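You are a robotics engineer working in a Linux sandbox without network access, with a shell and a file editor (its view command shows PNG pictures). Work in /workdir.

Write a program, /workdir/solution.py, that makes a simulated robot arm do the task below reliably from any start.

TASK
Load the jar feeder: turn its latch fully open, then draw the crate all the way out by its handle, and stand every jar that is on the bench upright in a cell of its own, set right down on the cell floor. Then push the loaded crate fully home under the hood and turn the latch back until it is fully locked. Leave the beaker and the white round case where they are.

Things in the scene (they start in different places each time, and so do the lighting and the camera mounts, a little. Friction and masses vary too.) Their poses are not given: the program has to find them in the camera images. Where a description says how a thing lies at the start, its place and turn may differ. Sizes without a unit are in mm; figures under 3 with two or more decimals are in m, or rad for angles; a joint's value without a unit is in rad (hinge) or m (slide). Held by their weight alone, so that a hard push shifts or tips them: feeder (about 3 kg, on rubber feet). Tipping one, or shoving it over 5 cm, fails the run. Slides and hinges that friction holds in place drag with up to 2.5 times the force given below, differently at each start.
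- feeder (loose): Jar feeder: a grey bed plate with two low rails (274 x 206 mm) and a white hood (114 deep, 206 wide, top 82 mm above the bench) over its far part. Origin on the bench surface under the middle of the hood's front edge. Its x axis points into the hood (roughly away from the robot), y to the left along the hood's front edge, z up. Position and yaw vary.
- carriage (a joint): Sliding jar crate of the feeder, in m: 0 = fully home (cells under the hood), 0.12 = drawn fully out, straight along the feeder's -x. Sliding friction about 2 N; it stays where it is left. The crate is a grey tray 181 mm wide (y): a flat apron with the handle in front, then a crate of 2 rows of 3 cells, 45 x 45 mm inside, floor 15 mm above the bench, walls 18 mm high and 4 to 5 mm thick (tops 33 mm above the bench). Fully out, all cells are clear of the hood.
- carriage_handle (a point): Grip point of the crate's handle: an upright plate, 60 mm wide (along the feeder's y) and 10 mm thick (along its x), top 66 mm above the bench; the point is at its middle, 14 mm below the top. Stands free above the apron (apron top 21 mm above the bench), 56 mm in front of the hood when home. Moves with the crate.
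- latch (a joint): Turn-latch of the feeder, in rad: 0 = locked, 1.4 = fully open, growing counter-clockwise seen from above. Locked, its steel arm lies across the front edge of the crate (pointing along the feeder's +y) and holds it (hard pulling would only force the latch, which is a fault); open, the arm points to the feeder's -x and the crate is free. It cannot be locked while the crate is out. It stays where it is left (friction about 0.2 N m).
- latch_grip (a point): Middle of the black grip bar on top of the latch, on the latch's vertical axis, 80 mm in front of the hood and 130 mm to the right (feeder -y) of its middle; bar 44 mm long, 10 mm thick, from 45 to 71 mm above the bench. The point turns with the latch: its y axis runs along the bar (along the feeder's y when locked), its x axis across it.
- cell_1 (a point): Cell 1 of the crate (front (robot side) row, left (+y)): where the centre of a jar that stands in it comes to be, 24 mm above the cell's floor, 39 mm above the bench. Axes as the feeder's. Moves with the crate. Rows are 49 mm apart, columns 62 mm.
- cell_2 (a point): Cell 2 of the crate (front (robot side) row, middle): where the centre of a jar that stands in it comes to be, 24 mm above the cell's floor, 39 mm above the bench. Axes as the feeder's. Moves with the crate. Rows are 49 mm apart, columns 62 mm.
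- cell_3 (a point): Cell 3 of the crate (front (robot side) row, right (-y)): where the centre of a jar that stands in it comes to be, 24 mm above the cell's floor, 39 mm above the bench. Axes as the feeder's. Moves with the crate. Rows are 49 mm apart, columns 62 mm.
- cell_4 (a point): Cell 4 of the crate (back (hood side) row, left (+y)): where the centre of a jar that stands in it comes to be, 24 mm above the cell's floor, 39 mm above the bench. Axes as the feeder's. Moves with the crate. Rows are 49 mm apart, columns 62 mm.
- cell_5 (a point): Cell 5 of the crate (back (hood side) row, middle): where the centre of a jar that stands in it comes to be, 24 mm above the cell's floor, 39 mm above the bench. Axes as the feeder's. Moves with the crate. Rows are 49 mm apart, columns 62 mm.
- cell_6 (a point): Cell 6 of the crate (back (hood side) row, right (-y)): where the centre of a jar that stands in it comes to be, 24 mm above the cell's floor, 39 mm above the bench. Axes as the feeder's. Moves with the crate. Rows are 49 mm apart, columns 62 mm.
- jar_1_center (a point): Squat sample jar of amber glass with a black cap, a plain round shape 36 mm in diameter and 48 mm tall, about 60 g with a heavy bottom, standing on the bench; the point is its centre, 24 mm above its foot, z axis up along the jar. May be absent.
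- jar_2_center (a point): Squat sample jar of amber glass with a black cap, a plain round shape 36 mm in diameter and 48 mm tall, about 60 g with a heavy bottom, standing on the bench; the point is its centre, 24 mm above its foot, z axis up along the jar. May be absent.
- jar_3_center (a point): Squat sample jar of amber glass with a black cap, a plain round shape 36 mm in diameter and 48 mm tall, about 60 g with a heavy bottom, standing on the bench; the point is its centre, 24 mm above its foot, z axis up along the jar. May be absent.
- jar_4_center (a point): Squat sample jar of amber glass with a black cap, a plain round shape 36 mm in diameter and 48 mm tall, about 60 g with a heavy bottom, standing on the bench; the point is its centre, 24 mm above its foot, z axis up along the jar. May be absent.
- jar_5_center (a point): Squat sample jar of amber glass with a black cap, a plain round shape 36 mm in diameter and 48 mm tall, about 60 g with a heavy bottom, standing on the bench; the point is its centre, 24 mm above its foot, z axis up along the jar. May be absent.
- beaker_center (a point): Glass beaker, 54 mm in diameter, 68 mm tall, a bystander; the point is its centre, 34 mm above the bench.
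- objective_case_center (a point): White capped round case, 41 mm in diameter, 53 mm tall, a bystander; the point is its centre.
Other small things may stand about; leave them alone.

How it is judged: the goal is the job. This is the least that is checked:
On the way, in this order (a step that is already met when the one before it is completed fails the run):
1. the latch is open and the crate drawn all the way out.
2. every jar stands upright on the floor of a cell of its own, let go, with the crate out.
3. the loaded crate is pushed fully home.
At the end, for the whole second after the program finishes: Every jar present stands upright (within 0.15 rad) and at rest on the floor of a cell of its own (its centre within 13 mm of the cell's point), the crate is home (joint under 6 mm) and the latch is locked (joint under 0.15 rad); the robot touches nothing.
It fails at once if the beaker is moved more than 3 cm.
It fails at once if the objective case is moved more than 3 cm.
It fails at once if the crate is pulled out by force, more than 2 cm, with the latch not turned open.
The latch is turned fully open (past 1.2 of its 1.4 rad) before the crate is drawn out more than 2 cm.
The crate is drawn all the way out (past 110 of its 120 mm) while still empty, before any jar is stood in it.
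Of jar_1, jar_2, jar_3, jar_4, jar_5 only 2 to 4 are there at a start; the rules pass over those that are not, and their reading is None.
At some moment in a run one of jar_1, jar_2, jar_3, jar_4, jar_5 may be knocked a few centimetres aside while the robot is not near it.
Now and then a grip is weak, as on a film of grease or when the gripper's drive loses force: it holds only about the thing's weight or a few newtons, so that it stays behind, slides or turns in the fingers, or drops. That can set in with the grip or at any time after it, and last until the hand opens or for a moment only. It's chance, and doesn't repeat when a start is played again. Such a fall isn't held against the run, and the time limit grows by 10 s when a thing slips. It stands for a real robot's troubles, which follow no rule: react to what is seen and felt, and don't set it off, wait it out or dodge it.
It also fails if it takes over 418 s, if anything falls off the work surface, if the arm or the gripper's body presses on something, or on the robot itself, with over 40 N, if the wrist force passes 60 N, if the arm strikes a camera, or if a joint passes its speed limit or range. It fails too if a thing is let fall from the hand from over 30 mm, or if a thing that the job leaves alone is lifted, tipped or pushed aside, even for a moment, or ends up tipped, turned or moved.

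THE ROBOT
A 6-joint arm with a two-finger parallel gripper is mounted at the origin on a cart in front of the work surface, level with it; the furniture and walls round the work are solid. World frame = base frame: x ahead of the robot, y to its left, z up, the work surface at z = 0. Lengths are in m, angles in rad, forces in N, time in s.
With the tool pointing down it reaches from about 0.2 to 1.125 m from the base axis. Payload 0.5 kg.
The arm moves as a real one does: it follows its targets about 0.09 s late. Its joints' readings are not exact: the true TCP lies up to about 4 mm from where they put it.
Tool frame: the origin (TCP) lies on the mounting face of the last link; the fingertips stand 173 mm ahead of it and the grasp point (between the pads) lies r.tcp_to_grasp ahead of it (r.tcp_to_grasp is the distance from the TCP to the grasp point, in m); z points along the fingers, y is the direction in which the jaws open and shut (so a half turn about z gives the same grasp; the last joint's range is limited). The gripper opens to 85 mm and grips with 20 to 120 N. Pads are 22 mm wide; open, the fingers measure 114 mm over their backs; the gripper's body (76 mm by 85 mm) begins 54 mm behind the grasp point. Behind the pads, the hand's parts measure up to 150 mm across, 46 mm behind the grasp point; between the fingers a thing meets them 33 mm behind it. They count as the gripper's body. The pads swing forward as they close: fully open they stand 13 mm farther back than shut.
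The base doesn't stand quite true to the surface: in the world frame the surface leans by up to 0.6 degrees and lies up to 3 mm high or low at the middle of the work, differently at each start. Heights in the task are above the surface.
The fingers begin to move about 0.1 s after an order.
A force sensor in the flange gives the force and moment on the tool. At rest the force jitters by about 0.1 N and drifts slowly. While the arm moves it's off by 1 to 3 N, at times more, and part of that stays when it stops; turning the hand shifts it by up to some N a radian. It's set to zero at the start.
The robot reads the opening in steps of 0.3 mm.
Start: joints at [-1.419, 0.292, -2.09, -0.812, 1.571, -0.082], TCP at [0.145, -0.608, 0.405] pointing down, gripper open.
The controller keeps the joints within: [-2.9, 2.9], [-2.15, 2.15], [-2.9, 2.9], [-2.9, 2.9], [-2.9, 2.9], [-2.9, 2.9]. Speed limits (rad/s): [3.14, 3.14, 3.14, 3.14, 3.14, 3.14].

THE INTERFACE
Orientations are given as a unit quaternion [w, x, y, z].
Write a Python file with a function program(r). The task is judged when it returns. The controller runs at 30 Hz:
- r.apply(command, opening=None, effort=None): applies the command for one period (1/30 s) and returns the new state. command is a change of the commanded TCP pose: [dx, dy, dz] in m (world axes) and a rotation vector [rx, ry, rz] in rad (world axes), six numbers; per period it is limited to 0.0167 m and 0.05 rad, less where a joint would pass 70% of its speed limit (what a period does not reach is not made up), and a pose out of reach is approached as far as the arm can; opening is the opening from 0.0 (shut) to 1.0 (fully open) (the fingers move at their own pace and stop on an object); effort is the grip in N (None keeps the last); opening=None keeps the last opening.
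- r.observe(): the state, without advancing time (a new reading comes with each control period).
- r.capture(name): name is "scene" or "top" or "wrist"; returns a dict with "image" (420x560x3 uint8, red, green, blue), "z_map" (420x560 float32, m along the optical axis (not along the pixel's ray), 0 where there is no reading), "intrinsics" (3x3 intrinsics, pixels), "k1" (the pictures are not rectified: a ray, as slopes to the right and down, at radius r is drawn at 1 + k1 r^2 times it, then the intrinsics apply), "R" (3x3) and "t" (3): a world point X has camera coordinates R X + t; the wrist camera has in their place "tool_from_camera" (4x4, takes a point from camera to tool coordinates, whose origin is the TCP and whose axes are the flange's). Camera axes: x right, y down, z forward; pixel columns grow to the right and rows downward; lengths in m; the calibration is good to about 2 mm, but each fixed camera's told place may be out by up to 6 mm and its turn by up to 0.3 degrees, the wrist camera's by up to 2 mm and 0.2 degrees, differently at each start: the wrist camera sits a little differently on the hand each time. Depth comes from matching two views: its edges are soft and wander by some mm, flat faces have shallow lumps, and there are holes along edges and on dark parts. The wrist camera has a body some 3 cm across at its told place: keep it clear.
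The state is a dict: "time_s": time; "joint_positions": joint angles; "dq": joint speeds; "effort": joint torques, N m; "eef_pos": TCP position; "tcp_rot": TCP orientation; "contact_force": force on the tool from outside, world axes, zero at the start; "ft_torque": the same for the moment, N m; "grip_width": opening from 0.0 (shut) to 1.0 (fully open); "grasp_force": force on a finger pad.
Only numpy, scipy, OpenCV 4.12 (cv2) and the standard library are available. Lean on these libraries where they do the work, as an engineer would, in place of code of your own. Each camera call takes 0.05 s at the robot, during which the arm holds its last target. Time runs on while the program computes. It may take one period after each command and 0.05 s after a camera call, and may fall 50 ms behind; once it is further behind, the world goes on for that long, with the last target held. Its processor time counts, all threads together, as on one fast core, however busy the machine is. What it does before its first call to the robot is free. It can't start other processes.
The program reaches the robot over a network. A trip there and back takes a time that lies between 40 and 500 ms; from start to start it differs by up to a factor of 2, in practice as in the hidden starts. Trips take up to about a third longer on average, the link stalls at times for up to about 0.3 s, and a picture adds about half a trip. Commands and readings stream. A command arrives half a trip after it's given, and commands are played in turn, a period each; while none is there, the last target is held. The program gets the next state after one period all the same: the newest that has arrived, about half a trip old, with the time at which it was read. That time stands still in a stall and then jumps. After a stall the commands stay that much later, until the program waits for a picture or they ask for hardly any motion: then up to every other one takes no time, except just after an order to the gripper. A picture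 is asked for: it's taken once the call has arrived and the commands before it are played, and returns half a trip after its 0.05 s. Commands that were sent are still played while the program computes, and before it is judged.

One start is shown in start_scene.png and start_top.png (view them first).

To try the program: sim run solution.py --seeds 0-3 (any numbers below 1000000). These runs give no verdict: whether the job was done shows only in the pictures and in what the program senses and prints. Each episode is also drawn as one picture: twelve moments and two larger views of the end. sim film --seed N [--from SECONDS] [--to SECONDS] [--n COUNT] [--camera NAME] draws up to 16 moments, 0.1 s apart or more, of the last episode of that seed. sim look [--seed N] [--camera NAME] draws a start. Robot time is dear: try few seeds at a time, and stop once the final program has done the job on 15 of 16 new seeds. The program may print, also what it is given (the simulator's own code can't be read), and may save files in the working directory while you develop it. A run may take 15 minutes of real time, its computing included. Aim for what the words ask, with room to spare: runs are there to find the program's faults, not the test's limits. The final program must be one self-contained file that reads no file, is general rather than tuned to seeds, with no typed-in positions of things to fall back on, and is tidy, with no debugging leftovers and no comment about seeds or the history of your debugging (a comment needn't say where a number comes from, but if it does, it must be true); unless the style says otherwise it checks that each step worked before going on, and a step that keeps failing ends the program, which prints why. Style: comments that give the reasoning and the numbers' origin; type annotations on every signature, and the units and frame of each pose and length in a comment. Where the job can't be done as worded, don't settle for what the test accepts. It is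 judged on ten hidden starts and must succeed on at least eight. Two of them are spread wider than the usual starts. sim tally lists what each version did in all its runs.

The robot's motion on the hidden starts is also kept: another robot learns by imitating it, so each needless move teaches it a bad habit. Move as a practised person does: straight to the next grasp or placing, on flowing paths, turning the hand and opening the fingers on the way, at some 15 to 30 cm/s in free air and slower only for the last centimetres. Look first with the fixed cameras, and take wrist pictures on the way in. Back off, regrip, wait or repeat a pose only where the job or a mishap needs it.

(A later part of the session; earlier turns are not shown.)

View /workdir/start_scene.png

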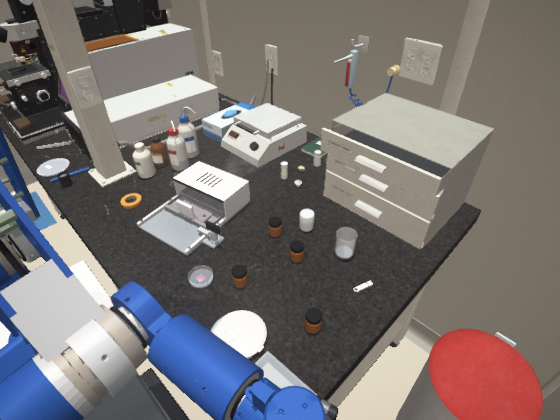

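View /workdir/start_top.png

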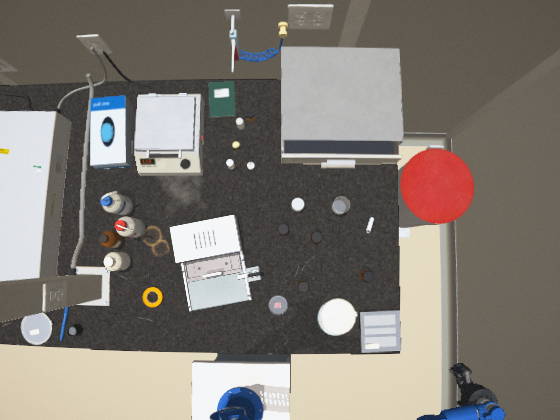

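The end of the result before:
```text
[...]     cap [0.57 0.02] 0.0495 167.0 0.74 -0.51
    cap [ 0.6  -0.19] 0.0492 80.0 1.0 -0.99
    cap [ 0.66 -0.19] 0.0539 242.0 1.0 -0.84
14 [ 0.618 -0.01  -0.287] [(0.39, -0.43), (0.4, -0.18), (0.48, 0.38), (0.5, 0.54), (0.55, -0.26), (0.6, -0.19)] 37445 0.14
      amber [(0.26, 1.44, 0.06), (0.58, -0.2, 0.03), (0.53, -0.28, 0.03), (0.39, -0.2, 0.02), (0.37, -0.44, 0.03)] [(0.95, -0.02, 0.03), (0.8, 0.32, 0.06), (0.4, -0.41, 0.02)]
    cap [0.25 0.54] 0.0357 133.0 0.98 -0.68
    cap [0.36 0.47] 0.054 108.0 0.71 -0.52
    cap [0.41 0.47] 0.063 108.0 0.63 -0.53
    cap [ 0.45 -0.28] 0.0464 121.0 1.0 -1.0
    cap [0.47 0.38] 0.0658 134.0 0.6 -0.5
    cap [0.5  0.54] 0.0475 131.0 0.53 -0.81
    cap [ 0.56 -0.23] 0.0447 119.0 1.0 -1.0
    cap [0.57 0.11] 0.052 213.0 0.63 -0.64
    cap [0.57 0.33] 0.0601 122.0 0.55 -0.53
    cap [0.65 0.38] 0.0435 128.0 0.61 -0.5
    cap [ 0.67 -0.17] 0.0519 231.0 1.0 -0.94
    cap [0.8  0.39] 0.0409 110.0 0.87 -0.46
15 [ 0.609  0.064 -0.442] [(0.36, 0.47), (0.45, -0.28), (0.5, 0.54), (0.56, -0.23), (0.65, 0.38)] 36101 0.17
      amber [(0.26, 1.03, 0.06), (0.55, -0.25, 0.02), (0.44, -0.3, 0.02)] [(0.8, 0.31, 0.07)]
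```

```bash
cd /workdir; python3 - <<'E'
s=open('solution.py').read()
a=s.index('        outline = cv2.filter2D(evidence, -1, self.template(CAP))'); b=s.index('    def smooth(')
s=s[:a]+'''        # In trials jars scored over 1.9 of 2 from above, and other dark things as tall under 1.5.
        outline = cv2.filter2D(evidence, -1, self.template(CAP)) * (face - surround > 1.55)
        peaks = (outline > 0) & (outline == cv2.dilate(outline, np.ones(radius.shape, np.uint8)))
        jars, n = [], round(0.008 / self.step)
        for i, j in np.argwhere(peaks):
            top = np.s_[max(i - n, 0):i + n + 1, max(j - n, 0):j + n + 1]
            DEBUG and print("    cap", np.nanmedian(height[top]).round(4), np.median(shade[top]), (face - surround)[i, j].round(2))
            if abs(np.nanmedian(height[top]) - level) < 0.9 * self.noise and np.median(shade[top]) < 165:
                xy = middle[:2] + (np.array([i, j]) - np.array(peaks.shape) // 2) * self.step
                jars.append(Jar(np.r_[xy, self.bench(xy) + JAR_LENGTH / 2], UP))
        return jars

'''+s[b:]
open('solution.py','w').write(s)
E
python3 dev/off.py | grep -E '^[0-9]'
cat > dev/run.sh <<'E'
cd /workdir; cat solution.py dev/wrap.py > dev/t.py; sim run dev/t.py --seeds $1 > dev/last.txt 2>&1
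awk '/^seed [0-9]+:/{s=$2; sub(":","",s)} /LOG/{system("mv "$2" data/run"s".pkl")}' dev/last.txt
E
bash dev/run.sh 13; cat dev/last.txt
```

```text
0 [0.536 0.08  0.078] [(0.42, -0.4), (0.45, -0.15), (0.54, -0.27)] 37025 0.11
1 [0.559 0.093 0.146] [(0.5, -0.19), (0.54, -0.28)] 35856 0.09
2 [ 0.612  0.12  -0.075] [(0.4, -0.37), (0.61, -0.13), (0.64, -0.19)] 37273 0.08
3 [0.617 0.055 0.061] [(0.4, -0.45), (0.46, -0.37)] 36766 0.09
4 [0.588 0.083 0.203] [(0.4, -0.29), (0.57, -0.18), (0.58, -0.29)] 38420 0.07
5 [0.615 0.131 0.062] [(0.46, -0.06), (0.48, -0.29)] 38530 0.07
6 [ 0.595  0.09  -0.258] [(0.47, -0.34), (0.5, -0.41), (0.55, -0.15), (0.65, -0.29)] 37095 0.08
7 [0.531 0.079 0.177] [(0.51, -0.22), (0.55, -0.32), (0.65, -0.28)] 36402 0.10
8 [ 0.507  0.125 -0.007] [(0.47, -0.25), (0.53, -0.21)] 38435 0.10
9 [0.509 0.166 0.562] [(0.44, -0.12), (0.47, -0.32), (0.65, -0.15)] 37347 0.08
10 [ 0.588  0.086 -0.04 ] [(0.5, -0.22), (0.56, -0.37), (0.61, -0.29)] 38461 0.09
11 [ 0.588  0.021 -0.103] [(0.46, -0.25), (0.54, -0.29)] 37866 0.10
12 [ 0.518  0.065 -0.087] [(0.38, -0.18), (0.51, -0.37), (0.6, -0.18), (0.61, -0.1)] 38615 0.08
13 [0.623 0.154 0.281] [(0.41, -0.25), (0.52, -0.25), (0.6, -0.26), (0.66, -0.25)] 35247 0.08
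14 [ 0.618 -0.01  -0.287] [(0.39, -0.43), (0.4, -0.18), (0.55, -0.26), (0.6, -0.19)] 37445 0.08
15 [ 0.609  0.064 -0.442] [(0.45, -0.28), (0.56, -0.23)] 36101 0.08
seed 13: ran (54.37 s, 0.44 s of it while the program computed)
  peaks (forces smoothed over 0.04 s; joint_speed as a share of its limit): {'wrist_N': 21.19, 'joint_speed': 0.56}
  printed:
        hood 0.85 0.86
        hood 0.74 0.79
        cap 0.0359 152.0 1.57
        cap 0.0452 108.0 2.0
        cap 0.0459 104.0 2.0
        cap 0.0484 100.0 1.98
        cap 0.0466 96.0 1.99
        cap 0.0554 242.0 1.85
    4 jars to load
      look t=4.2 [-0.3 -0.7  1.4  0.1 -2.6]
        hood 0.39 0.39
        hood 0.35 0.38
        latch 0.83 0.83
        latch 0.99 0.99
      look t=10.1 [ 0.6 -1.7  2.5 -1.5 -2. ]
        hood 0.72 0.72
        hood 0.63 0.71
        latch 0.99 0.99
        latch 0.98 0.98
        latch 0.99 0.99
        latch 0.98 0.98
      latch 1.3804722213745118 [-0.08348172 -0.12692609]
        latch 0.99 0.99
        latch 0.98 0.98
        handle 0.98 0.98
        handle 0.9 0.91
      slide 0.0013377658426761765 0.0006319014132023034 [0.62176566 0.15273305 0.28053194]
      slid to 0.12049183531277369 [ 2.83217037  4.81736529 14.67337258] 0.009475409836065573
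      look t=16.5 [-1.   0.9  1.   0.1 -1.6]
        cap 0.0483 41.0 1.99
        cap 0.0484 84.0 1.56
      jar Jar(centre=array([ 0.40905341, -0.25029016,  0.0247593 ]), axis=array([0., 0., 1.])) moved [-2.   0.  -3.7] grasp [ 0.409 -0.25   0.025  0.281  0.   ] 0.038884248106044086
    a jar slipped from the fingers
      look t=20.3 [ 0.4  0.1 -1.3  0.8  0.6]
        cap 0.0482 90.0 1.83
        cap 0.0483 92.0 1.99
      look t=21.5 [ 0.3 -0.2 -0.4 -0.1  0.4]
        cap 0.0482 102.0 1.99
        cap 0.0483 102.0 1.64
      jar Jar(centre=array([ 0.40729106, -0.24851236,  0.02629309]), axis=array([0., 0., 1.])) moved [-11.  -13.    4.8] grasp [ 0.407 -0.249  0.026  0.281  0.   ] 0.04869182380484718
      look t=26.6 [-0.5 -0.5 -0.3 -0.   0.6]
      held [-1.9 -0.1 -0.2] [-0.001 -0.001 -1.   ] 0.000322883769298378
        crate 0.67 0.67
        crate 0.54 0.58
      crate [-0.06774229  0.00248453] -0.020000000000000018
      set down [ 2.2  0.9  1.2  0.6 -7.1] -0.999999999999994 10.159960053699173 22.899500727653503
      look t=31.6 [ 0.1  1.  -0.   0.9 -0.1]
        cap 0.0483 74.0 1.99
        cap 0.0484 168.0 1.99
      jar Jar(centre=array([ 0.51372008, -0.2566235 ,  0.02470006]), axis=array([0., 0., 1.])) moved [-4.  -1.  -3.5] grasp [ 0.514 -0.257  0.025  0.261  0.   ] 0.039670555086023906
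      look t=36.3 [-0.1 -0.7  0.1 -0.5 -0.4]
      held [-2.8 -0.2 -1.3] [-0.004  0.005 -1.   ] 0.000325191838799848
        crate 0.96 0.96
        crate 0.84 0.89
      crate [-0.06678145 -0.00015302] -0.003982784748077395
        jar 0.9 0.91
        jar 0.99 0.99
       cell 4 offset [3.5 1.1]
      set down [ 4.3  1.4 17.7  0.5 -6.9] 1.0089073704664318 20.442134316368175 23.774702847003937
    a jar did not go right down
      look t=39.0 [-0.3  0.2 -1.2  0.5  2. ]
      held [ 0.7 -0.1 -5.8] [-0.351 -0.002 -0.936] 0.00029324294384217367
        crate 0.4 0.89
        crate 0.75 0.85
      crate [-6.28268480e-02  7.10443602e-05] -0.00024114251136780895
      look t=41.7 [ 0.1  0.2  0.4 -0.2 -0.9]
      held [ 0.7 -0.2 -5.8] [-0.345 -0.006 -0.939] 0.0003094278632770047
      set down [ 1.8 -0.9  1.3 -0.6 -3.7] -1.0000000000000009 12.748632158853827 25.986736714839935
      look t=45.5 [ 1.2 -0.7  2.6 -0.5 -3.4]
        cap 0.0483 73.0 1.99
        cap 0.0484 171.0 1.99
      jar Jar(centre=array([ 0.51672008, -0.2566235 ,  0.02605129]), axis=array([0., 0., 1.])) moved [3.  0.  1.3] grasp [ 0.517 -0.257  0.026  0.256  0.   ] 0.037474638456280546
      look t=50.2 [-0.7  0.3 -0.8  0.8  1. ]
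      held [-1.6 -0.2 -1.2] [-0.002 -0.004 -1.   ] 0.0003208516779829775
        crate 0.96 0.96
        crate 0.77 0.82
      crate [-5.62909205e-02 -2.75278927e-05] 0.00017351627349854182
        jar 0.94 0.94
        jar 0.96 0.97
       cell 4 offset [3.2 1. ]
      set down [ 3.6  1.9 18.6  0.6 -2.7] 0.18747879903784764 9.181829055118103 22.77875393629074
    a jar did not go right down
      look t=52.9 [-0.4  0.1 -1.7 -0.2  2.7]
      held [ 2.2 -0.1 -5.6] [-0.369 -0.007 -0.929] 0.00030745693402651694
        crate 0.29 0.84
    stopped: the crate is not where it should be
    LOG data/r_93688.pkl
seed 13 drawn, picture: /workdir/pics/film_19_13.png
1 run
```

```bash
cd /workdir; python3 dev/tr.py data/run13.pkl 17.4 20.3 3; echo; python3 dev/tr.py data/run13.pkl 26.4 29 2; echo; python3 dev/tr.py data/run13.pkl 36.1 38.2 2; python3 dev/show.py data/run13.pkl 2 3 4 6 8 9
```

View /workdir/pics/w.png

```text
17.43 [ 412.7 -251.4   51.3] [ 3.1 -1.5 28.3] yaw 0.283 F [ 2.2 -2.2  0.5] Mz 0.08 w 47.9/48 g 0.0
17.53 [ 412.6 -251.4   36.3] [ 3.  -1.4 13.9] yaw 0.283 F [ 1.5 -2.8 -0.1] Mz 0.08 w 47.9/48 g 0.0
17.64 [ 412.2 -251.1   27.7] [ 2.5 -1.2  5.3] yaw 0.283 F [ 2.2 -2.1 -0.1] Mz 0.09 w 47.9/0 g 0.0
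17.73 [ 411.3 -250.8   24.5] [ 1.6 -0.9  2.2] yaw 0.282 F [ 2.8 -2.2  0. ] Mz 0.09 w 47.9/0 g 0.0
17.82 [ 410.6 -250.7   23.7] [ 1.  -0.8  1.3] yaw 0.282 F [ 1.7 -2.8  0.3] Mz 0.08 w 47.9/0 g 0.0
17.89 [ 410.3 -250.6   23.7] [ 0.7 -0.7  1.3] yaw 0.281 F [ 2.1 -2.3  0.5] Mz 0.08 w 47.9/0 g 0.0
18.00 [ 410.  -250.5   23.6] [ 0.4 -0.6  1.3] yaw 0.281 F [ 1.9 -2.2  0.4] Mz 0.09 w 41.0/0 g 0.0
18.06 [ 409.9 -250.5   23.8] [ 0.3 -0.6  1.3] yaw 0.281 F [ 3.  -3.   2.6] Mz 0.08 w 35.1/0 g 21.8
18.23 [ 409.9 -250.5   23.8] [ 0.3 -0.6 -0.2] yaw 0.281 F [ 2.4 -1.9  1.6] Mz 0.07 w 35.1/0 g 21.9
18.34 [ 409.9 -250.5   23.7] [ 0.3 -0.6 -5.5] yaw 0.281 F [ 2.3 -1.8  0.6] Mz 0.07 w 35.7/0 g 3.3
18.44 [ 409.7 -250.4   23.7] [  0.1  -0.4 -16.1] yaw 0.281 F [ 2.5 -1.8  0.4] Mz 0.07 w 35.7/0 g 2.7
18.53 [ 409.6 -250.3   23.6] [ -0.   -0.4 -31.3] yaw 0.281 F [ 2.4 -2.5  0.5] Mz 0.09 w 35.7/0 g 2.6
18.62 [ 409.6 -250.3   23.6] [ -0.   -0.3 -48.6] yaw 0.281 F [ 2.6 -2.4  0.8] Mz 0.09 w 35.7/0 g 2.6
18.71 [ 409.4 -250.1   24.2] [ -0.4  -0.7 -65.2] yaw 0.281 F [ 2.5 -2.5 -1.5] Mz 0.09 w 35.7/0 g 2.5
18.77 [ 409.4 -250.1   28.6] [ -1.7  -4.3 -76. ] yaw 0.281 F [ 2.1 -2.5 -1. ] Mz 0.08 w 35.7/0 g 2.2
18.94 [ 408.7 -249.6   50.8] [ -5.8 -14.2 -64.4] yaw 0.281 F [ 3.4 -2.5 -1.1] Mz 0.09 w 33.4/0 g 0.0
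19.03 [ 407.6 -248.7   66. ] [-12.8 -30.1 -54.3] yaw 0.281 F [ 2.9 -3.3 -0.8] Mz 0.09 w 19.0/0 g 0.0
19.13 [ 406.7 -248.    83. ] [-16.5 -37.6 -38.7] yaw 0.281 F [ 2.5 -1.3 -0. ] Mz 0.07 w 2.8/0 g 0.0
19.23 [ 406.9 -246.8   98.9] [-16.3 -36.3 -22.9] yaw 0.278 F [ 2.2 -3.2  1. ] Mz 0.08 w 0.0/0 g 0.0
19.33 [ 409.6 -238.9  110.9] [-13.6 -28.5 -11. ] yaw 0.275 F [ 1.6 -3.3  2.1] Mz 0.08 w 0.0/0 g 0.0
19.43 [ 415.7 -224.5  118.2] [ -7.5 -14.1  -4. ] yaw 0.275 F [ 2.8 -1.9  0.2] Mz 0.09 w 0.0/0 g 0.0
19.53 [ 420.4 -214.2  121. ] [-2.8 -3.8 -1.4] yaw 0.278 F [ 1.6 -1.8 -0.1] Mz 0.08 w 0.0/48 g 0.0
19.62 [ 421.5 -211.7  121.4] [-1.7 -1.3 -1.2] yaw 0.280 F [ 2.  -1.8 -0. ] Mz 0.09 w 0.0/48 g 0.0
19.73 [ 421.8 -210.9  121.6] [-1.4 -0.5 -1. ] yaw 0.280 F [ 2.  -2.5 -0.1] Mz 0.09 w 0.0/48 g 0.0
19.82 [ 421.9 -210.7  121.9] [-1.3 -0.3 -0.7] yaw 0.280 F [ 2.1 -2.3 -0.1] Mz 0.09 w 1.4/48 g 0.0

26.73 [564.  200.2 125.2] [-0.4 -0.9  1.4] yaw 0.280 F [ 1.9 -2.4 -0.6] Mz 0.08 w 35.1/0 g 21.9
26.79 [564.2 200.3 125.2] [-0.3 -1.1  2.9] yaw 0.280 F [ 1.7 -2.6 -0.3] Mz 0.08 w 35.1/0 g 21.9
26.86 [564.3 200.3 125.2] [-0.5 -1.6  7.2] yaw 0.280 F [ 1.2 -2.2 -0.7] Mz 0.07 w 35.1/0 g 21.9
26.89 [564.4 200.3 125.2] [-0.9 -2.3 14.5] yaw 0.280 F [ 1.6 -2.4 -0.5] Mz 0.09 w 35.1/0 g 21.9
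26.89 [564.4 200.3 125.2] [-1.3 -2.9 24. ] yaw 0.280 F [ 1.6 -2.4 -0.5] Mz 0.09 w 35.1/0 g 21.9
27.06 [564.5 200.5 124.1] [-1.4 -3.1 33.3] yaw 0.279 F [ 1.9 -2.1 -0.3] Mz 0.08 w 35.1/0 g 21.9
27.12 [564.5 200.8 123. ] [-1.4 -2.9 42.6] yaw 0.279 F [ 2.2 -2.3 -0.5] Mz 0.08 w 35.1/0 g 21.9
27.19 [564.6 201.  122.8] [-1.4 -2.7 51.8] yaw 0.279 F [ 2.1 -1.9 -0. ] Mz 0.08 w 35.1/0 g 21.9
27.25 [564.8 201.3 122.1] [-1.1 -2.4 58.7] yaw 0.277 F [ 2.5 -2.4  0.6] Mz 0.09 w 35.1/0 g 21.9
27.33 [565.9 202.2 116.9] [-0.1 -1.5 58.8] yaw 0.272 F [ 2.4 -2.3  1.7] Mz 0.08 w 35.1/0 g 21.9
27.38 [566.8 202.8 111.4] [ 0.8 -0.8 57.1] yaw 0.268 F [ 1.9 -1.9  0.1] Mz 0.08 w 35.1/0 g 21.9
27.45 [568.2 203.7 102.2] [ 2.2  0.  51.3] yaw 0.264 F [ 1.8 -2.3  0.8] Mz 0.08 w 35.1/0 g 21.9
27.53 [569.1 204.2  89.3] [ 3.1  0.5 41.6] yaw 0.262 F [ 2.2 -3.4 -0.7] Mz 0.09 w 35.1/0 g 21.9
27.57 [569.2 204.3  82.6] [ 3.2  0.6 38.1] yaw 0.261 F [ 2.  -4.2 -0.5] Mz 0.09 w 35.1/0 g 21.9
27.65 [569.  204.3  71.8] [ 3.1  0.6 30.1] yaw 0.261 F [ 2.8 -2.7 -1.4] Mz 0.08 w 35.1/0 g 21.9
27.72 [568.6 204.1  64.2] [ 2.6  0.4 24.3] yaw 0.261 F [ 2.5 -2.3 -1. ] Mz 0.08 w 35.1/0 g 21.9
27.73 [568.4 204.1  62.6] [ 2.5  0.4 23.7] yaw 0.261 F [ 2.  -1.8 -0.6] Mz 0.08 w 35.1/0 g 21.9
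27.80 [567.8 203.9  57.5] [ 1.8  0.2 18.8] yaw 0.261 F [ 2.3 -2.2 -0.4] Mz 0.08 w 35.1/0 g 22.0
27.91 [567.  203.7  51.9] [ 1.1  0.  13.2] yaw 0.261 F [ 2.7 -1.4 -0.3] Mz 0.07 w 35.1/0 g 22.0
27.98 [566.8 203.7  48.8] [ 0.8 -0.  10.2] yaw 0.261 F [ 2.7 -2.5 -0.2] Mz 0.08 w 35.1/0 g 22.0
28.06 [566.5 203.6  45. ] [ 0.5 -0.1  6.4] yaw 0.261 F [ 2.8 -1.6 -0.8] Mz 0.07 w 35.1/0 g 22.0
28.12 [566.3 203.5  42.4] [ 0.3 -0.2  3.8] yaw 0.261 F [ 2.3 -3.  -0.5] Mz 0.09 w 35.1/0 g 22.0
28.20 [566.6 203.6  42.2] [ 0.6 -0.1  3.6] yaw 0.261 F [-0.4 -3.4 10.4] Mz 0.08 w 35.1/0 g 22.9
28.27 [566.6 203.6  42.2] [ 0.7 -0.1  3.6] yaw 0.261 F [ 0.7 -2.9  9.8] Mz 0.09 w 35.1/0 g 22.9
28.32 [566.6 203.6  42.3] [ 0.7 -0.1  3.6] yaw 0.261 F [ 1.  -2.9  9.3] Mz 0.08 w 35.1/48 g 22.9
28.36 [566.6 203.6  42.3] [ 0.7 -0.1  3.6] yaw 0.261 F [ 0.7 -3.1  9.3] Mz 0.09 w 35.1/48 g 22.9
28.46 [566.6 203.6  42.3] [ 0.7 -0.1  3.6] yaw 0.261 F [ 0.7 -3.1  9.2] Mz 0.10 w 35.1/48 g 22.9
28.52 [566.6 203.6  42.3] [ 0.7 -0.1  3.5] yaw 0.261 F [ 0.7 -3.   9.2] Mz 0.09 w 35.1/48 g 22.9
28.58 [566.6 203.6  42.3] [ 0.7 -0.1  2.8] yaw 0.261 F [ 0.7 -2.9  8.9] Mz 0.08 w 35.1/48 g 22.9
28.66 [566.4 203.6  41.6] [ 0.4 -0.1  0.1] yaw 0.261 F [ 2.6 -2.4  0.7] Mz 0.08 w 42.1/48 g 0.0
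28.72 [566.4 203.6  41. ] [ 0.4 -0.1 -4.5] yaw 0.261 F [ 2.3 -2.6  0.2] Mz 0.10 w 47.7/48 g 0.0
28.79 [566.3 203.6  40.5] [  0.4  -0.1 -11.5] yaw 0.261 F [ 2.5 -2.9  0.2] Mz 0.09 w 47.9/48 g 0.0
28.86 [566.3 203.5  40.3] [  0.4  -0.2 -20.4] yaw 0.261 F [ 2.3 -2.6  0.3] Mz 0.09 w 47.9/48 g 0.0
28.93 [566.3 203.5  40.1] [  0.3  -0.  -31. ] yaw 0.261 F [ 2.6 -2.6  0.3] Mz 0.09 w 47.9/48 g 0.0
28.97 [566.2 203.5  39.8] [  0.4   1.  -42. ] yaw 0.261 F [ 3.  -2.1 -0.1] Mz 0.08 w 47.9/48 g 0.0

36.31 [516.1 189.3 124.9] [-0.5 -0.9  1.6] yaw 0.260 F [ 2.3 -2.2 -0.3] Mz 0.08 w 35.1/0 g 21.9
36.48 [516.6 189.4 124.5] [-0.2 -0.8  1.9] yaw 0.260 F [ 2.5 -2.1 -0.9] Mz 0.09 w 35.1/0 g 21.9
36.55 [516.7 189.4 124.5] [-0.6 -0.9  4.7] yaw 0.260 F [ 2.5 -2.5 -1. ] Mz 0.09 w 35.1/0 g 21.9
36.62 [516.7 189.4 124.5] [-1.4 -1.1 10.5] yaw 0.260 F [ 2.6 -2.3 -1. ] Mz 0.09 w 35.1/0 g 21.9
36.70 [516.8 189.4 124.5] [-2.3 -1.4 19.1] yaw 0.260 F [ 2.  -2.5 -0.9] Mz 0.09 w 35.1/0 g 21.9
36.74 [516.8 189.4 124.3] [-2.9 -1.6 29. ] yaw 0.260 F [ 1.7 -2.2 -0.6] Mz 0.08 w 35.1/0 g 21.9
36.81 [516.9 189.5 123.4] [-3.1 -1.6 38.7] yaw 0.260 F [ 2.6 -1.7 -0.1] Mz 0.08 w 35.1/0 g 21.9
36.89 [517.6 189.8 120.1] [-2.5 -1.3 45.5] yaw 0.259 F [ 2.5 -2.2 -0.3] Mz 0.08 w 35.1/0 g 21.9
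36.96 [518.8 190.4 114.8] [-1.3 -0.7 48.8] yaw 0.259 F [ 1.6 -1.1 -0.1] Mz 0.07 w 35.1/0 g 21.9
37.02 [520.1 190.9 107.8] [ 0.1 -0.2 48.2] yaw 0.258 F [ 0.9 -2.3 -0.3] Mz 0.08 w 35.1/0 g 21.9
37.08 [521.8 191.4  98.2] [ 1.7  0.3 43.1] yaw 0.258 F [ 1.4 -2.6 -0.1] Mz 0.09 w 35.1/0 g 21.9
37.15 [523.2 191.7  88.1] [ 3.1  0.6 36.5] yaw 0.257 F [ 3.2 -2.2 -0.8] Mz 0.08 w 35.1/0 g 21.9
37.20 [523.5 191.8  80.3] [ 3.4  0.7 32. ] yaw 0.257 F [ 2.2 -1.8 -0.5] Mz 0.08 w 35.1/0 g 21.9
37.28 [523.5 191.8  68.6] [ 3.4  0.7 23.6] yaw 0.257 F [ 2.  -1.5 -0.2] Mz 0.08 w 35.1/0 g 21.9
37.35 [523.1 191.7  61.6] [ 3.   0.6 19.6] yaw 0.257 F [ 2.1 -2.5 -0.9] Mz 0.08 w 35.1/0 g 21.9
37.42 [522.8 191.6  57.8] [ 2.7  0.5 18.2] yaw 0.257 F [-2.2 -3.9 20.1] Mz 0.07 w 35.1/0 g 23.8
37.48 [523.3 191.8  57.1] [ 3.3  0.7 17.3] yaw 0.257 F [-2.2 -3.2 21.7] Mz 0.09 w 35.1/0 g 24.2
37.55 [523.5 191.9  54.9] [ 3.5  0.8 14.5] yaw 0.257 F [-1.9 -2.6 20.5] Mz 0.08 w 35.1/0 g 24.8
37.62 [523.7 191.9  51.6] [3.6 0.8 9.2] yaw 0.257 F [-1.9 -2.7 18.7] Mz 0.09 w 35.1/0 g 25.5
37.68 [523.8 191.9  48.9] [3.7 0.8 2.4] yaw 0.257 F [-1.3 -2.7 17. ] Mz 0.10 w 35.1/0 g 26.1
37.70 [523.8 191.9  48.2] [ 3.7  0.8 -4.9] yaw 0.257 F [-1.2 -2.5 15.9] Mz 0.10 w 35.1/0 g 26.2
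37.77 [523.7 191.9  46.2] [  3.7   0.8 -15.9] yaw 0.257 F [-1.1 -3.  15.2] Mz 0.08 w 35.1/0 g 26.3
37.87 [522.4 191.5  43.6] [  2.3   0.4 -29.1] yaw 0.257 F [ 1.7 -2.3 -0.2] Mz 0.08 w 35.1/0 g 24.9
37.93 [521.6 191.3  42.6] [  1.6   0.2 -41.6] yaw 0.257 F [ 1.9 -1.9 -0.5] Mz 0.08 w 35.1/0 g 24.9
38.02 [521.1 191.2  43.6] [  1.    0.1 -51.8] yaw 0.257 F [ 4.3 -2.1 -1.2] Mz 0.08 w 35.1/0 g 24.9
38.07 [520.8 191.1  46.5] [  0.7  -0.  -58.7] yaw 0.257 F [ 1.8 -2.2 -1.8] Mz 0.09 w 35.1/0 g 24.9
38.17 [519.9 190.9  59. ] [ -0.2  -0.2 -54.1] yaw 0.257 F [ 2.6 -2.1 -1.8] Mz 0.08 w 35.1/0 g 24.9
```

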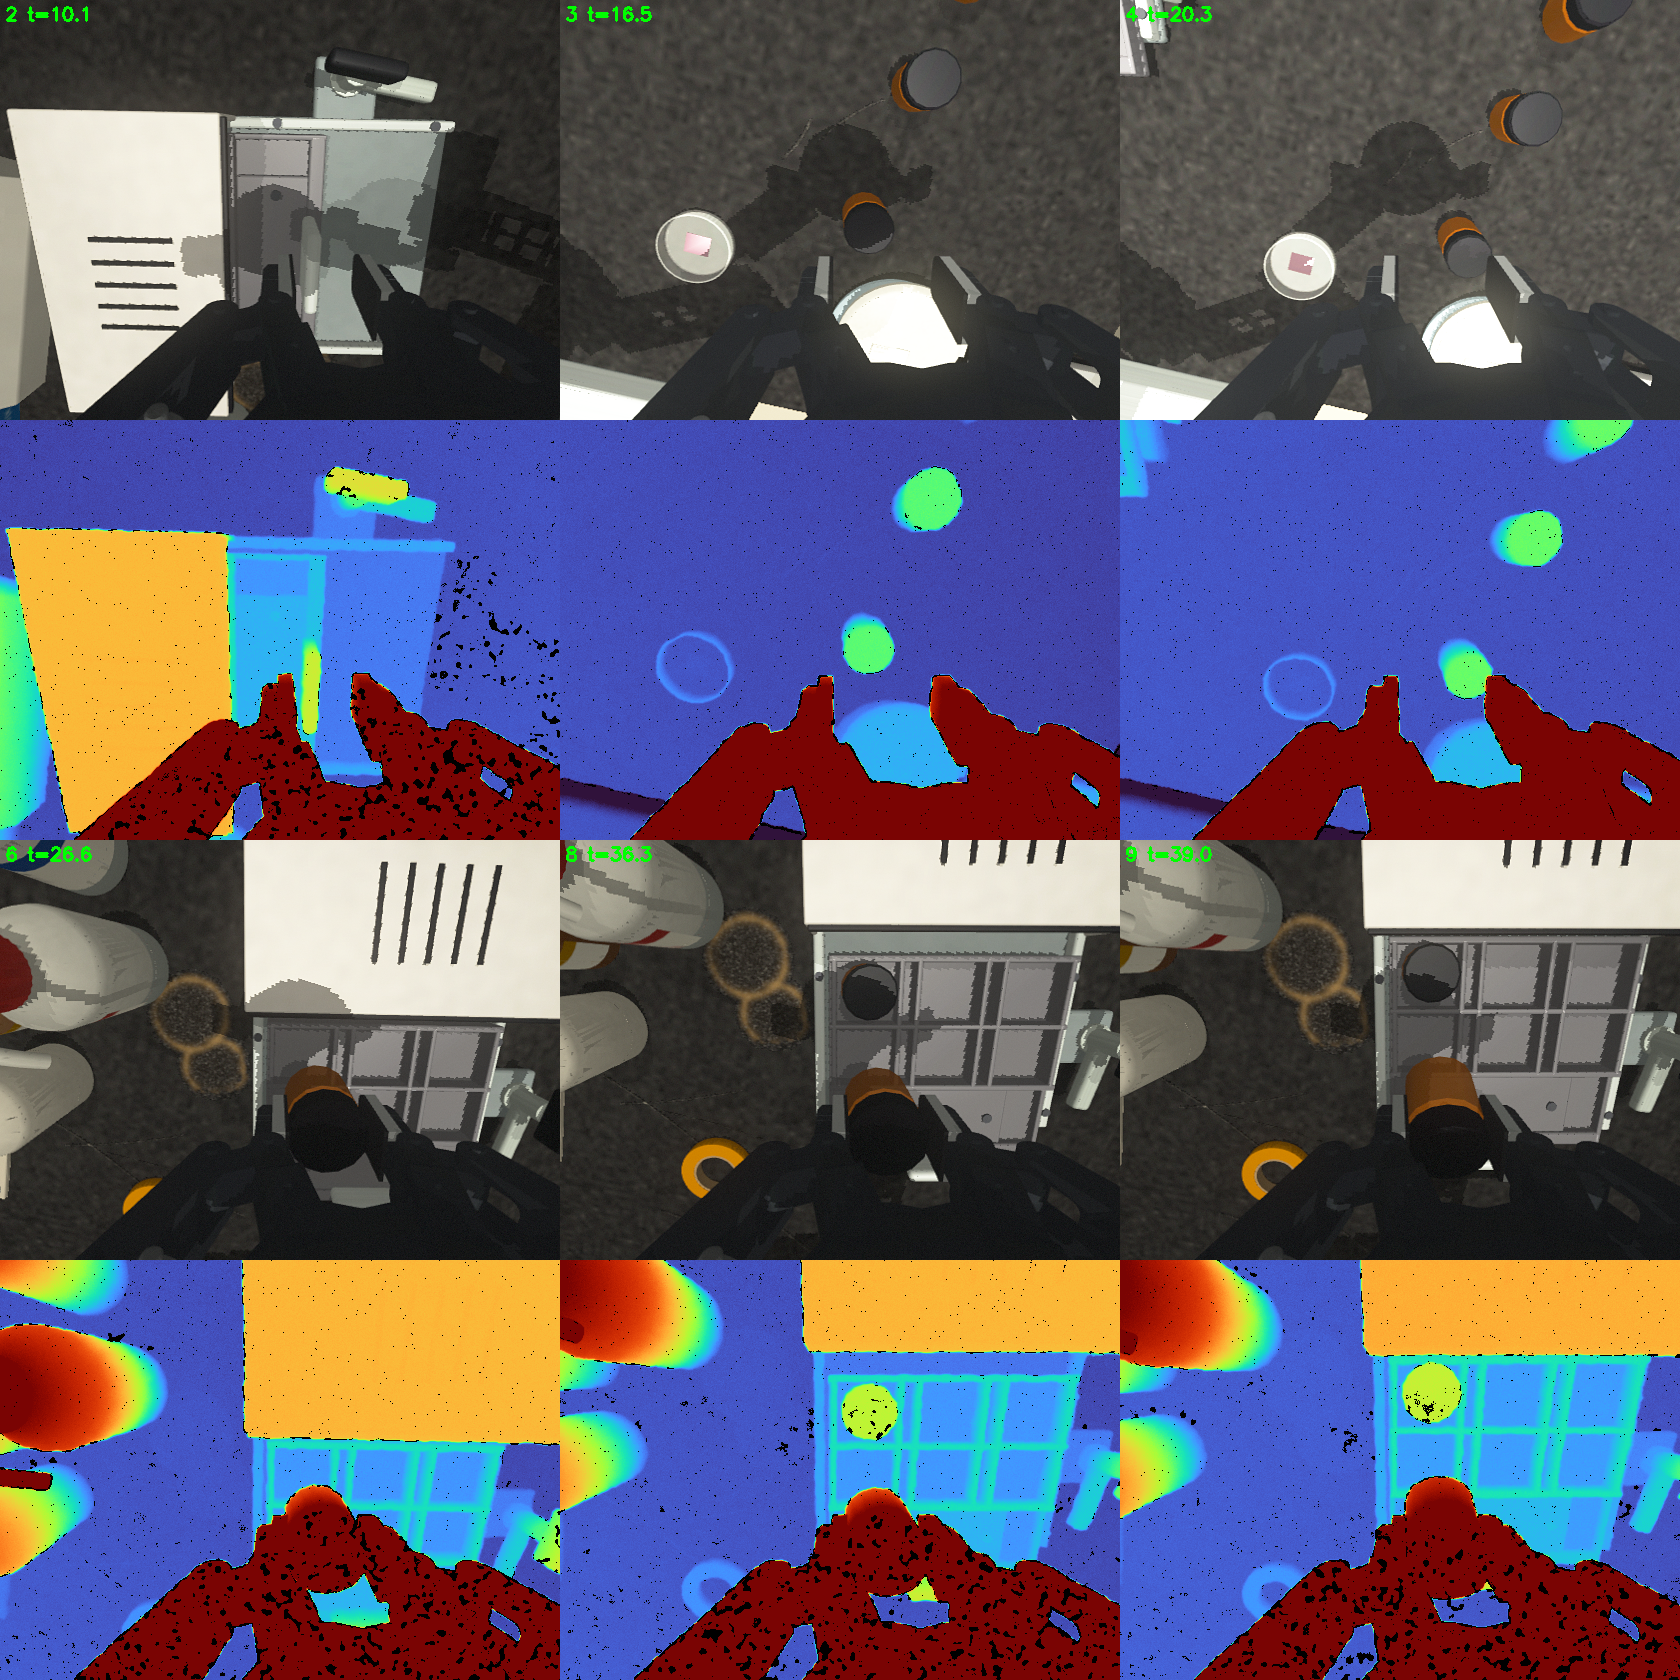

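```bash
cd /workdir; cat > dev/tip.py <<'E'
import sys,pickle,numpy as np
from scipy.spatial.transform import Rotation as Ro
d=pickle.load(open(sys.argv[1],'rb')); k=int(sys.argv[2])
for ab in sys.argv[3:]:
    a,b=map(float,ab.split('-')); L=[s for s,c,o in d['log'] if a<=s['time_s']<=b]
    T=[]
    for s in L:
        R=Ro.from_quat(s['tcp_rot'],scalar_first=True); p=s['eef_pos']+R.apply([0,0,.173]); z=R.apply([0,0,1]); T.append((s,p,z))
    e=T[-1][1]; u=e[:2]/np.linalg.norm(e[:2])
    for s,p,z in T[::k]: print('%.2f z %.1f rad %.1f tan %.1f lean %.1f'%(s['time_s'],p[2]*1e3,(p-e)[:2]@u*1e3,np.cross(np.r_[u,0],p-e)[2]*1e3,z[:2]@u*1e3),s['dq'].round(2),s['contact_force'].round(0))
    print()
E
python3 dev/tip.py data/run13.pkl 3 4.2-5.8 16.4-18.3 26.7-28.2;  python3 dev/tip.py data/ex2.pkl 4 23.5-25.5 31.5-33.3
```

```text
4.23 z 116.2 rad 5.1 tan 3.1 lean 0.9 [0.   0.01 0.   0.   0.   0.  ] [-0. -0.  0.]
4.33 z 116.0 rad 5.2 tan 3.1 lean 0.7 [-0.  0.  0.  0.  0. -0.] [0. 0. 0.]
4.40 z 116.0 rad 5.3 tan 3.1 lean 0.7 [-0.  0.  0.  0.  0. -0.] [ 0. -0.  0.]
4.53 z 115.9 rad 5.3 tan 3.1 lean 0.5 [ 0.    0.01 -0.    0.   -0.   -0.  ] [0. 0. 1.]
4.62 z 115.2 rad 5.2 tan 3.1 lean -0.7 [-0.    0.02  0.   -0.   -0.    0.01] [0. 0. 0.]
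4.72 z 113.1 rad 6.3 tan 3.1 lean 2.2 [ 0.    0.12 -0.   -0.22 -0.    0.04] [-1. -1.  1.]
4.83 z 103.7 rad 6.6 tan 3.0 lean 6.7 [-0.    0.24 -0.09 -0.33 -0.    0.05] [-0.  0.  1.]
4.93 z 88.8 rad 4.4 tan 2.9 lean 5.3 [-0.01  0.36 -0.08 -0.41 -0.    0.03] [-0. -0.  0.]
5.02 z 74.8 rad 3.3 tan 2.7 lean 3.0 [-0.    0.34 -0.04 -0.36  0.    0.01] [-0. -0. -0.]
5.14 z 59.1 rad 2.4 tan 2.6 lean 0.2 [-0.01  0.19 -0.02 -0.2   0.    0.  ] [ 1.  0. -0.]
5.22 z 54.0 rad 1.7 tan 2.1 lean -0.7 [-0.01  0.08 -0.02 -0.1   0.   -0.  ] [ 0.  0. -0.]
5.32 z 52.2 rad 1.4 tan 1.5 lean -0.3 [-0.01  0.02 -0.01 -0.03 -0.    0.  ] [0. 0. 1.]
5.44 z 52.0 rad 1.2 tan 0.7 lean 0.6 [-0.01 -0.   -0.01 -0.   -0.    0.  ] [0. 1. 0.]
5.51 z 52.0 rad 1.1 tan 0.5 lean 0.4 [-0.01 -0.   -0.   -0.    0.   -0.  ] [0. 1. 0.]
5.62 z 51.9 rad 0.0 tan 0.0 lean 0.5 [-0.  0.  0. -0. -0.  0.] [-9.  0. 19.]
5.70 z 51.9 rad 0.0 tan 0.0 lean 0.5 [ 0. -0. -0.  0. -0.  0.] [-9.  0. 18.]

16.56 z 112.4 rad -0.5 tan 1.1 lean 2.1 [-0.    0.02  0.01  0.    0.   -0.  ] [ 2. -2.  0.]
16.62 z 111.8 rad -0.2 tan 1.1 lean 1.3 [-0.    0.02  0.01  0.   -0.    0.  ] [ 2. -2. -0.]
16.74 z 111.2 rad 0.1 tan 1.0 lean 0.3 [-0.    0.01  0.    0.   -0.    0.  ] [ 3. -2.  0.]
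16.88 z 110.8 rad 0.2 tan 1.0 lean -0.4 [-0.    0.02  0.    0.   -0.   -0.  ] [ 3. -2.  0.]
16.94 z 109.6 rad -0.1 tan 1.0 lean -2.6 [ 0.    0.07 -0.   -0.04 -0.   -0.  ] [ 3. -2.  1.]
17.06 z 105.1 rad 2.3 tan 0.8 lean 2.8 [-0.    0.22  0.   -0.29 -0.   -0.01] [ 2. -1.  1.]
17.16 z 94.9 rad 4.4 tan 0.6 lean 7.6 [-0.    0.41 -0.06 -0.47 -0.   -0.01] [ 2. -2.  0.]
17.27 z 76.9 rad 3.8 tan 0.6 lean 5.9 [-0.    0.48 -0.05 -0.53 -0.   -0.  ] [ 2. -2.  1.]
17.36 z 62.6 rad 3.6 tan 0.6 lean 5.1 [-0.    0.51 -0.03 -0.53 -0.   -0.  ] [ 3. -2. -0.]
17.45 z 47.4 rad 3.3 tan 0.7 lean 3.5 [ 0.    0.45 -0.02 -0.44 -0.    0.  ] [ 1. -3. -1.]
17.57 z 32.9 rad 2.7 tan 0.7 lean 1.2 [ 0.    0.27 -0.01 -0.26 -0.   -0.  ] [ 3. -2.  0.]
17.65 z 27.3 rad 2.1 tan 0.7 lean 0.6 [-0.01  0.14 -0.02 -0.15  0.   -0.  ] [ 2. -2.  0.]
17.77 z 24.0 rad 0.9 tan 0.4 lean 0.1 [-0.01  0.04 -0.02 -0.05  0.   -0.  ] [ 2. -3.  0.]
17.85 z 23.6 rad 0.4 tan 0.2 lean 0.4 [-0.01  0.   -0.01 -0.02  0.    0.  ] [ 2. -2.  0.]
17.93 z 23.7 rad 0.2 tan 0.1 lean 0.5 [-0.    0.   -0.01 -0.   -0.   -0.  ] [ 2. -2.  0.]
18.05 z 23.8 rad -0.0 tan -0.0 lean 0.7 [ 0.   -0.    0.   -0.04 -0.01 -0.  ] [ 2. -3.  1.]
18.06 z 23.8 rad 0.0 tan -0.0 lean 1.0 [ 0.    0.02  0.   -0.01  0.02 -0.  ] [ 3. -3.  3.]
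18.27 z 23.8 rad 0.0 tan 0.0 lean 1.1 [-0. -0.  0. -0. -0.  0.] [ 2. -2.  1.]

26.73 z 125.2 rad -4.6 tan -2.3 lean -0.6 [-0.    0.01  0.01  0.   -0.    0.  ] [ 2. -2. -1.]
26.82 z 125.2 rad -4.3 tan -2.3 lean -0.5 [ 0.    0.    0.01 -0.   -0.   -0.  ] [ 2. -2. -1.]
26.89 z 125.2 rad -4.2 tan -2.3 lean -0.4 [-0.  0.  0.  0. -0.  0.] [ 2. -2. -1.]
26.89 z 125.2 rad -4.2 tan -2.3 lean -0.4 [-0.  0.  0.  0. -0.  0.] [ 2. -2. -1.]
27.12 z 123.0 rad -4.5 tan -1.8 lean -3.9 [ 0.    0.02 -0.   -0.   -0.    0.01] [ 2. -2. -0.]
27.22 z 122.8 rad -4.0 tan -1.6 lean -2.3 [ 0.01  0.03 -0.   -0.08  0.    0.03] [ 2. -3. -0.]
27.33 z 116.9 rad -1.6 tan -1.1 lean 2.9 [ 0.01  0.22 -0.   -0.25 -0.    0.09] [ 2. -2.  2.]
27.42 z 107.0 rad 0.7 tan -0.6 lean 5.3 [ 0.01  0.31 -0.   -0.33 -0.    0.07] [ 2. -2.  1.]
27.53 z 89.3 rad 2.8 tan -0.3 lean 6.3 [ 0.    0.33 -0.04 -0.36 -0.    0.02] [ 2. -3. -1.]
27.61 z 77.6 rad 2.5 tan -0.2 lean 4.8 [ 0.    0.3  -0.03 -0.32  0.    0.  ] [ 2. -3. -1.]
27.72 z 64.2 rad 1.6 tan -0.2 lean 2.6 [-0.    0.2  -0.03 -0.21 -0.    0.  ] [ 2. -2. -1.]
27.77 z 59.8 rad 0.9 tan -0.1 lean 1.5 [-0.    0.15 -0.03 -0.17  0.   -0.  ] [ 2. -2. -1.]
27.91 z 51.9 rad -0.3 tan 0.0 lean 0.9 [ 0.    0.1  -0.02 -0.12 -0.   -0.  ] [ 3. -1. -0.]
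28.02 z 46.5 rad -0.7 tan 0.1 lean 1.0 [ 0.    0.1  -0.01 -0.1  -0.   -0.  ] [ 2. -2. -1.]
28.12 z 42.4 rad -1.2 tan 0.1 lean 0.2 [-0.    0.07 -0.01 -0.08 -0.    0.  ] [ 2. -3. -1.]

23.52 z 111.1 rad -7.2 tan 0.8 lean 2.5 [ 0. -0. -0.  0. -0. -0.] [ 1.  0. -0.]
23.65 z 111.2 rad -7.3 tan 0.8 lean 2.7 [-0. -0. -0. -0. -0.  0.] [ 0.  0. -0.]
23.81 z 111.3 rad -7.2 tan 0.8 lean 3.0 [ 0.    0.   -0.   -0.01 -0.    0.  ] [ 0.  0. -1.]
23.94 z 112.0 rad -5.5 tan 0.6 lean 10.8 [-0.    0.09  0.   -0.17  0.    0.  ] [ 0. -0.  0.]
24.07 z 102.7 rad -2.5 tan 0.3 lean 13.3 [ 0.    0.36  0.   -0.34  0.    0.  ] [1. 1. 1.]
24.16 z 93.0 rad -0.8 tan 0.1 lean 11.5 [-0.    0.38  0.   -0.36  0.   -0.  ] [-0. -0. -1.]
24.34 z 73.6 rad 1.0 tan -0.1 lean 10.2 [-0.    0.32 -0.02 -0.34  0.   -0.  ] [-1. -0.  0.]
24.45 z 63.2 rad 1.0 tan -0.1 lean 10.1 [-0.    0.32 -0.02 -0.34 -0.   -0.  ] [0. 0. 0.]
24.58 z 50.5 rad 1.1 tan -0.1 lean 10.2 [-0.    0.32 -0.01 -0.32  0.   -0.  ] [ 0.  0. -0.]
24.74 z 35.9 rad 0.9 tan -0.1 lean 9.1 [-0.    0.26 -0.   -0.24  0.    0.  ] [0. 0. 0.]
24.88 z 27.9 rad 0.0 tan -0.0 lean 4.9 [ 0.    0.1   0.   -0.07  0.   -0.  ] [0. 0. 1.]
25.00 z 26.1 rad -0.3 tan 0.0 lean 3.7 [ 0.    0.01 -0.   -0.   -0.   -0.  ] [1. 0. 0.]
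25.10 z 26.1 rad -0.3 tan 0.0 lean 3.9 [-0. -0.  0.  0.  0. -0.] [0. 0. 0.]
25.27 z 26.3 rad -0.0 tan 0.0 lean 5.1 [-0.  0. -0. -0. -0.  0.] [0. 0. 2.]
25.38 z 26.3 rad -0.0 tan 0.0 lean 5.0 [-0. -0.  0.  0. -0. -0.] [-0.  0.  2.]

31.52 z 120.8 rad 2.0 tan 33.0 lean 3.3 [-0.49  0.   -0.08 -0.1   0.   -0.46] [-1.  0.  0.]
31.65 z 120.1 rad 1.7 tan 11.2 lean 12.9 [-0.26  0.13 -0.05 -0.26  0.01 -0.25] [-0.  0.  1.]
31.78 z 108.4 rad 1.8 tan 1.1 lean 16.0 [-0.07  0.39 -0.07 -0.45  0.   -0.07] [ 0. -0. -1.]
31.88 z 95.1 rad 1.5 tan -0.3 lean 14.5 [-0.01  0.42 -0.06 -0.46 -0.   -0.01] [ 0.  1. -1.]
31.92 z 90.6 rad 1.5 tan -0.3 lean 14.3 [ 0.    0.44 -0.05 -0.49  0.   -0.01] [-0.  1. -1.]
32.14 z 58.8 rad 1.8 tan -0.3 lean 13.5 [-0.    0.45 -0.02 -0.46 -0.    0.  ] [ 0. -1. -1.]
32.31 z 45.6 rad 1.5 tan -0.3 lean 11.3 [-0.    0.28  0.   -0.3   0.   -0.  ] [1. 0. 0.]
32.45 z 34.1 rad 0.7 tan -0.2 lean 6.2 [-0.    0.17  0.   -0.13 -0.    0.  ] [ 0.  1. -1.]
32.58 z 30.0 rad 0.1 tan -0.1 lean 3.2 [-0.    0.03  0.   -0.03 -0.   -0.  ] [-0.  0. -0.]
32.73 z 29.2 rad 0.1 tan -0.1 lean 3.3 [-0.    0.02  0.   -0.02  0.    0.  ] [ 0.  1. -0.]
32.83 z 28.6 rad 0.1 tan -0.1 lean 3.3 [ 0.    0.02  0.   -0.02 -0.    0.  ] [ 0. -0. -1.]
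32.98 z 27.7 rad 0.1 tan -0.0 lean 3.0 [ 0.    0.02  0.   -0.02 -0.    0.  ] [ 1.  0. -1.]
33.12 z 26.9 rad 0.0 tan -0.0 lean 2.8 [-0.    0.02 -0.   -0.02 -0.    0.  ] [ 0. -0. -1.]
33.21 z 26.5 rad 0.0 tan -0.0 lean 2.8 [-0.    0.02 -0.   -0.02  0.    0.  ] [ 1.  0. -1.]
```

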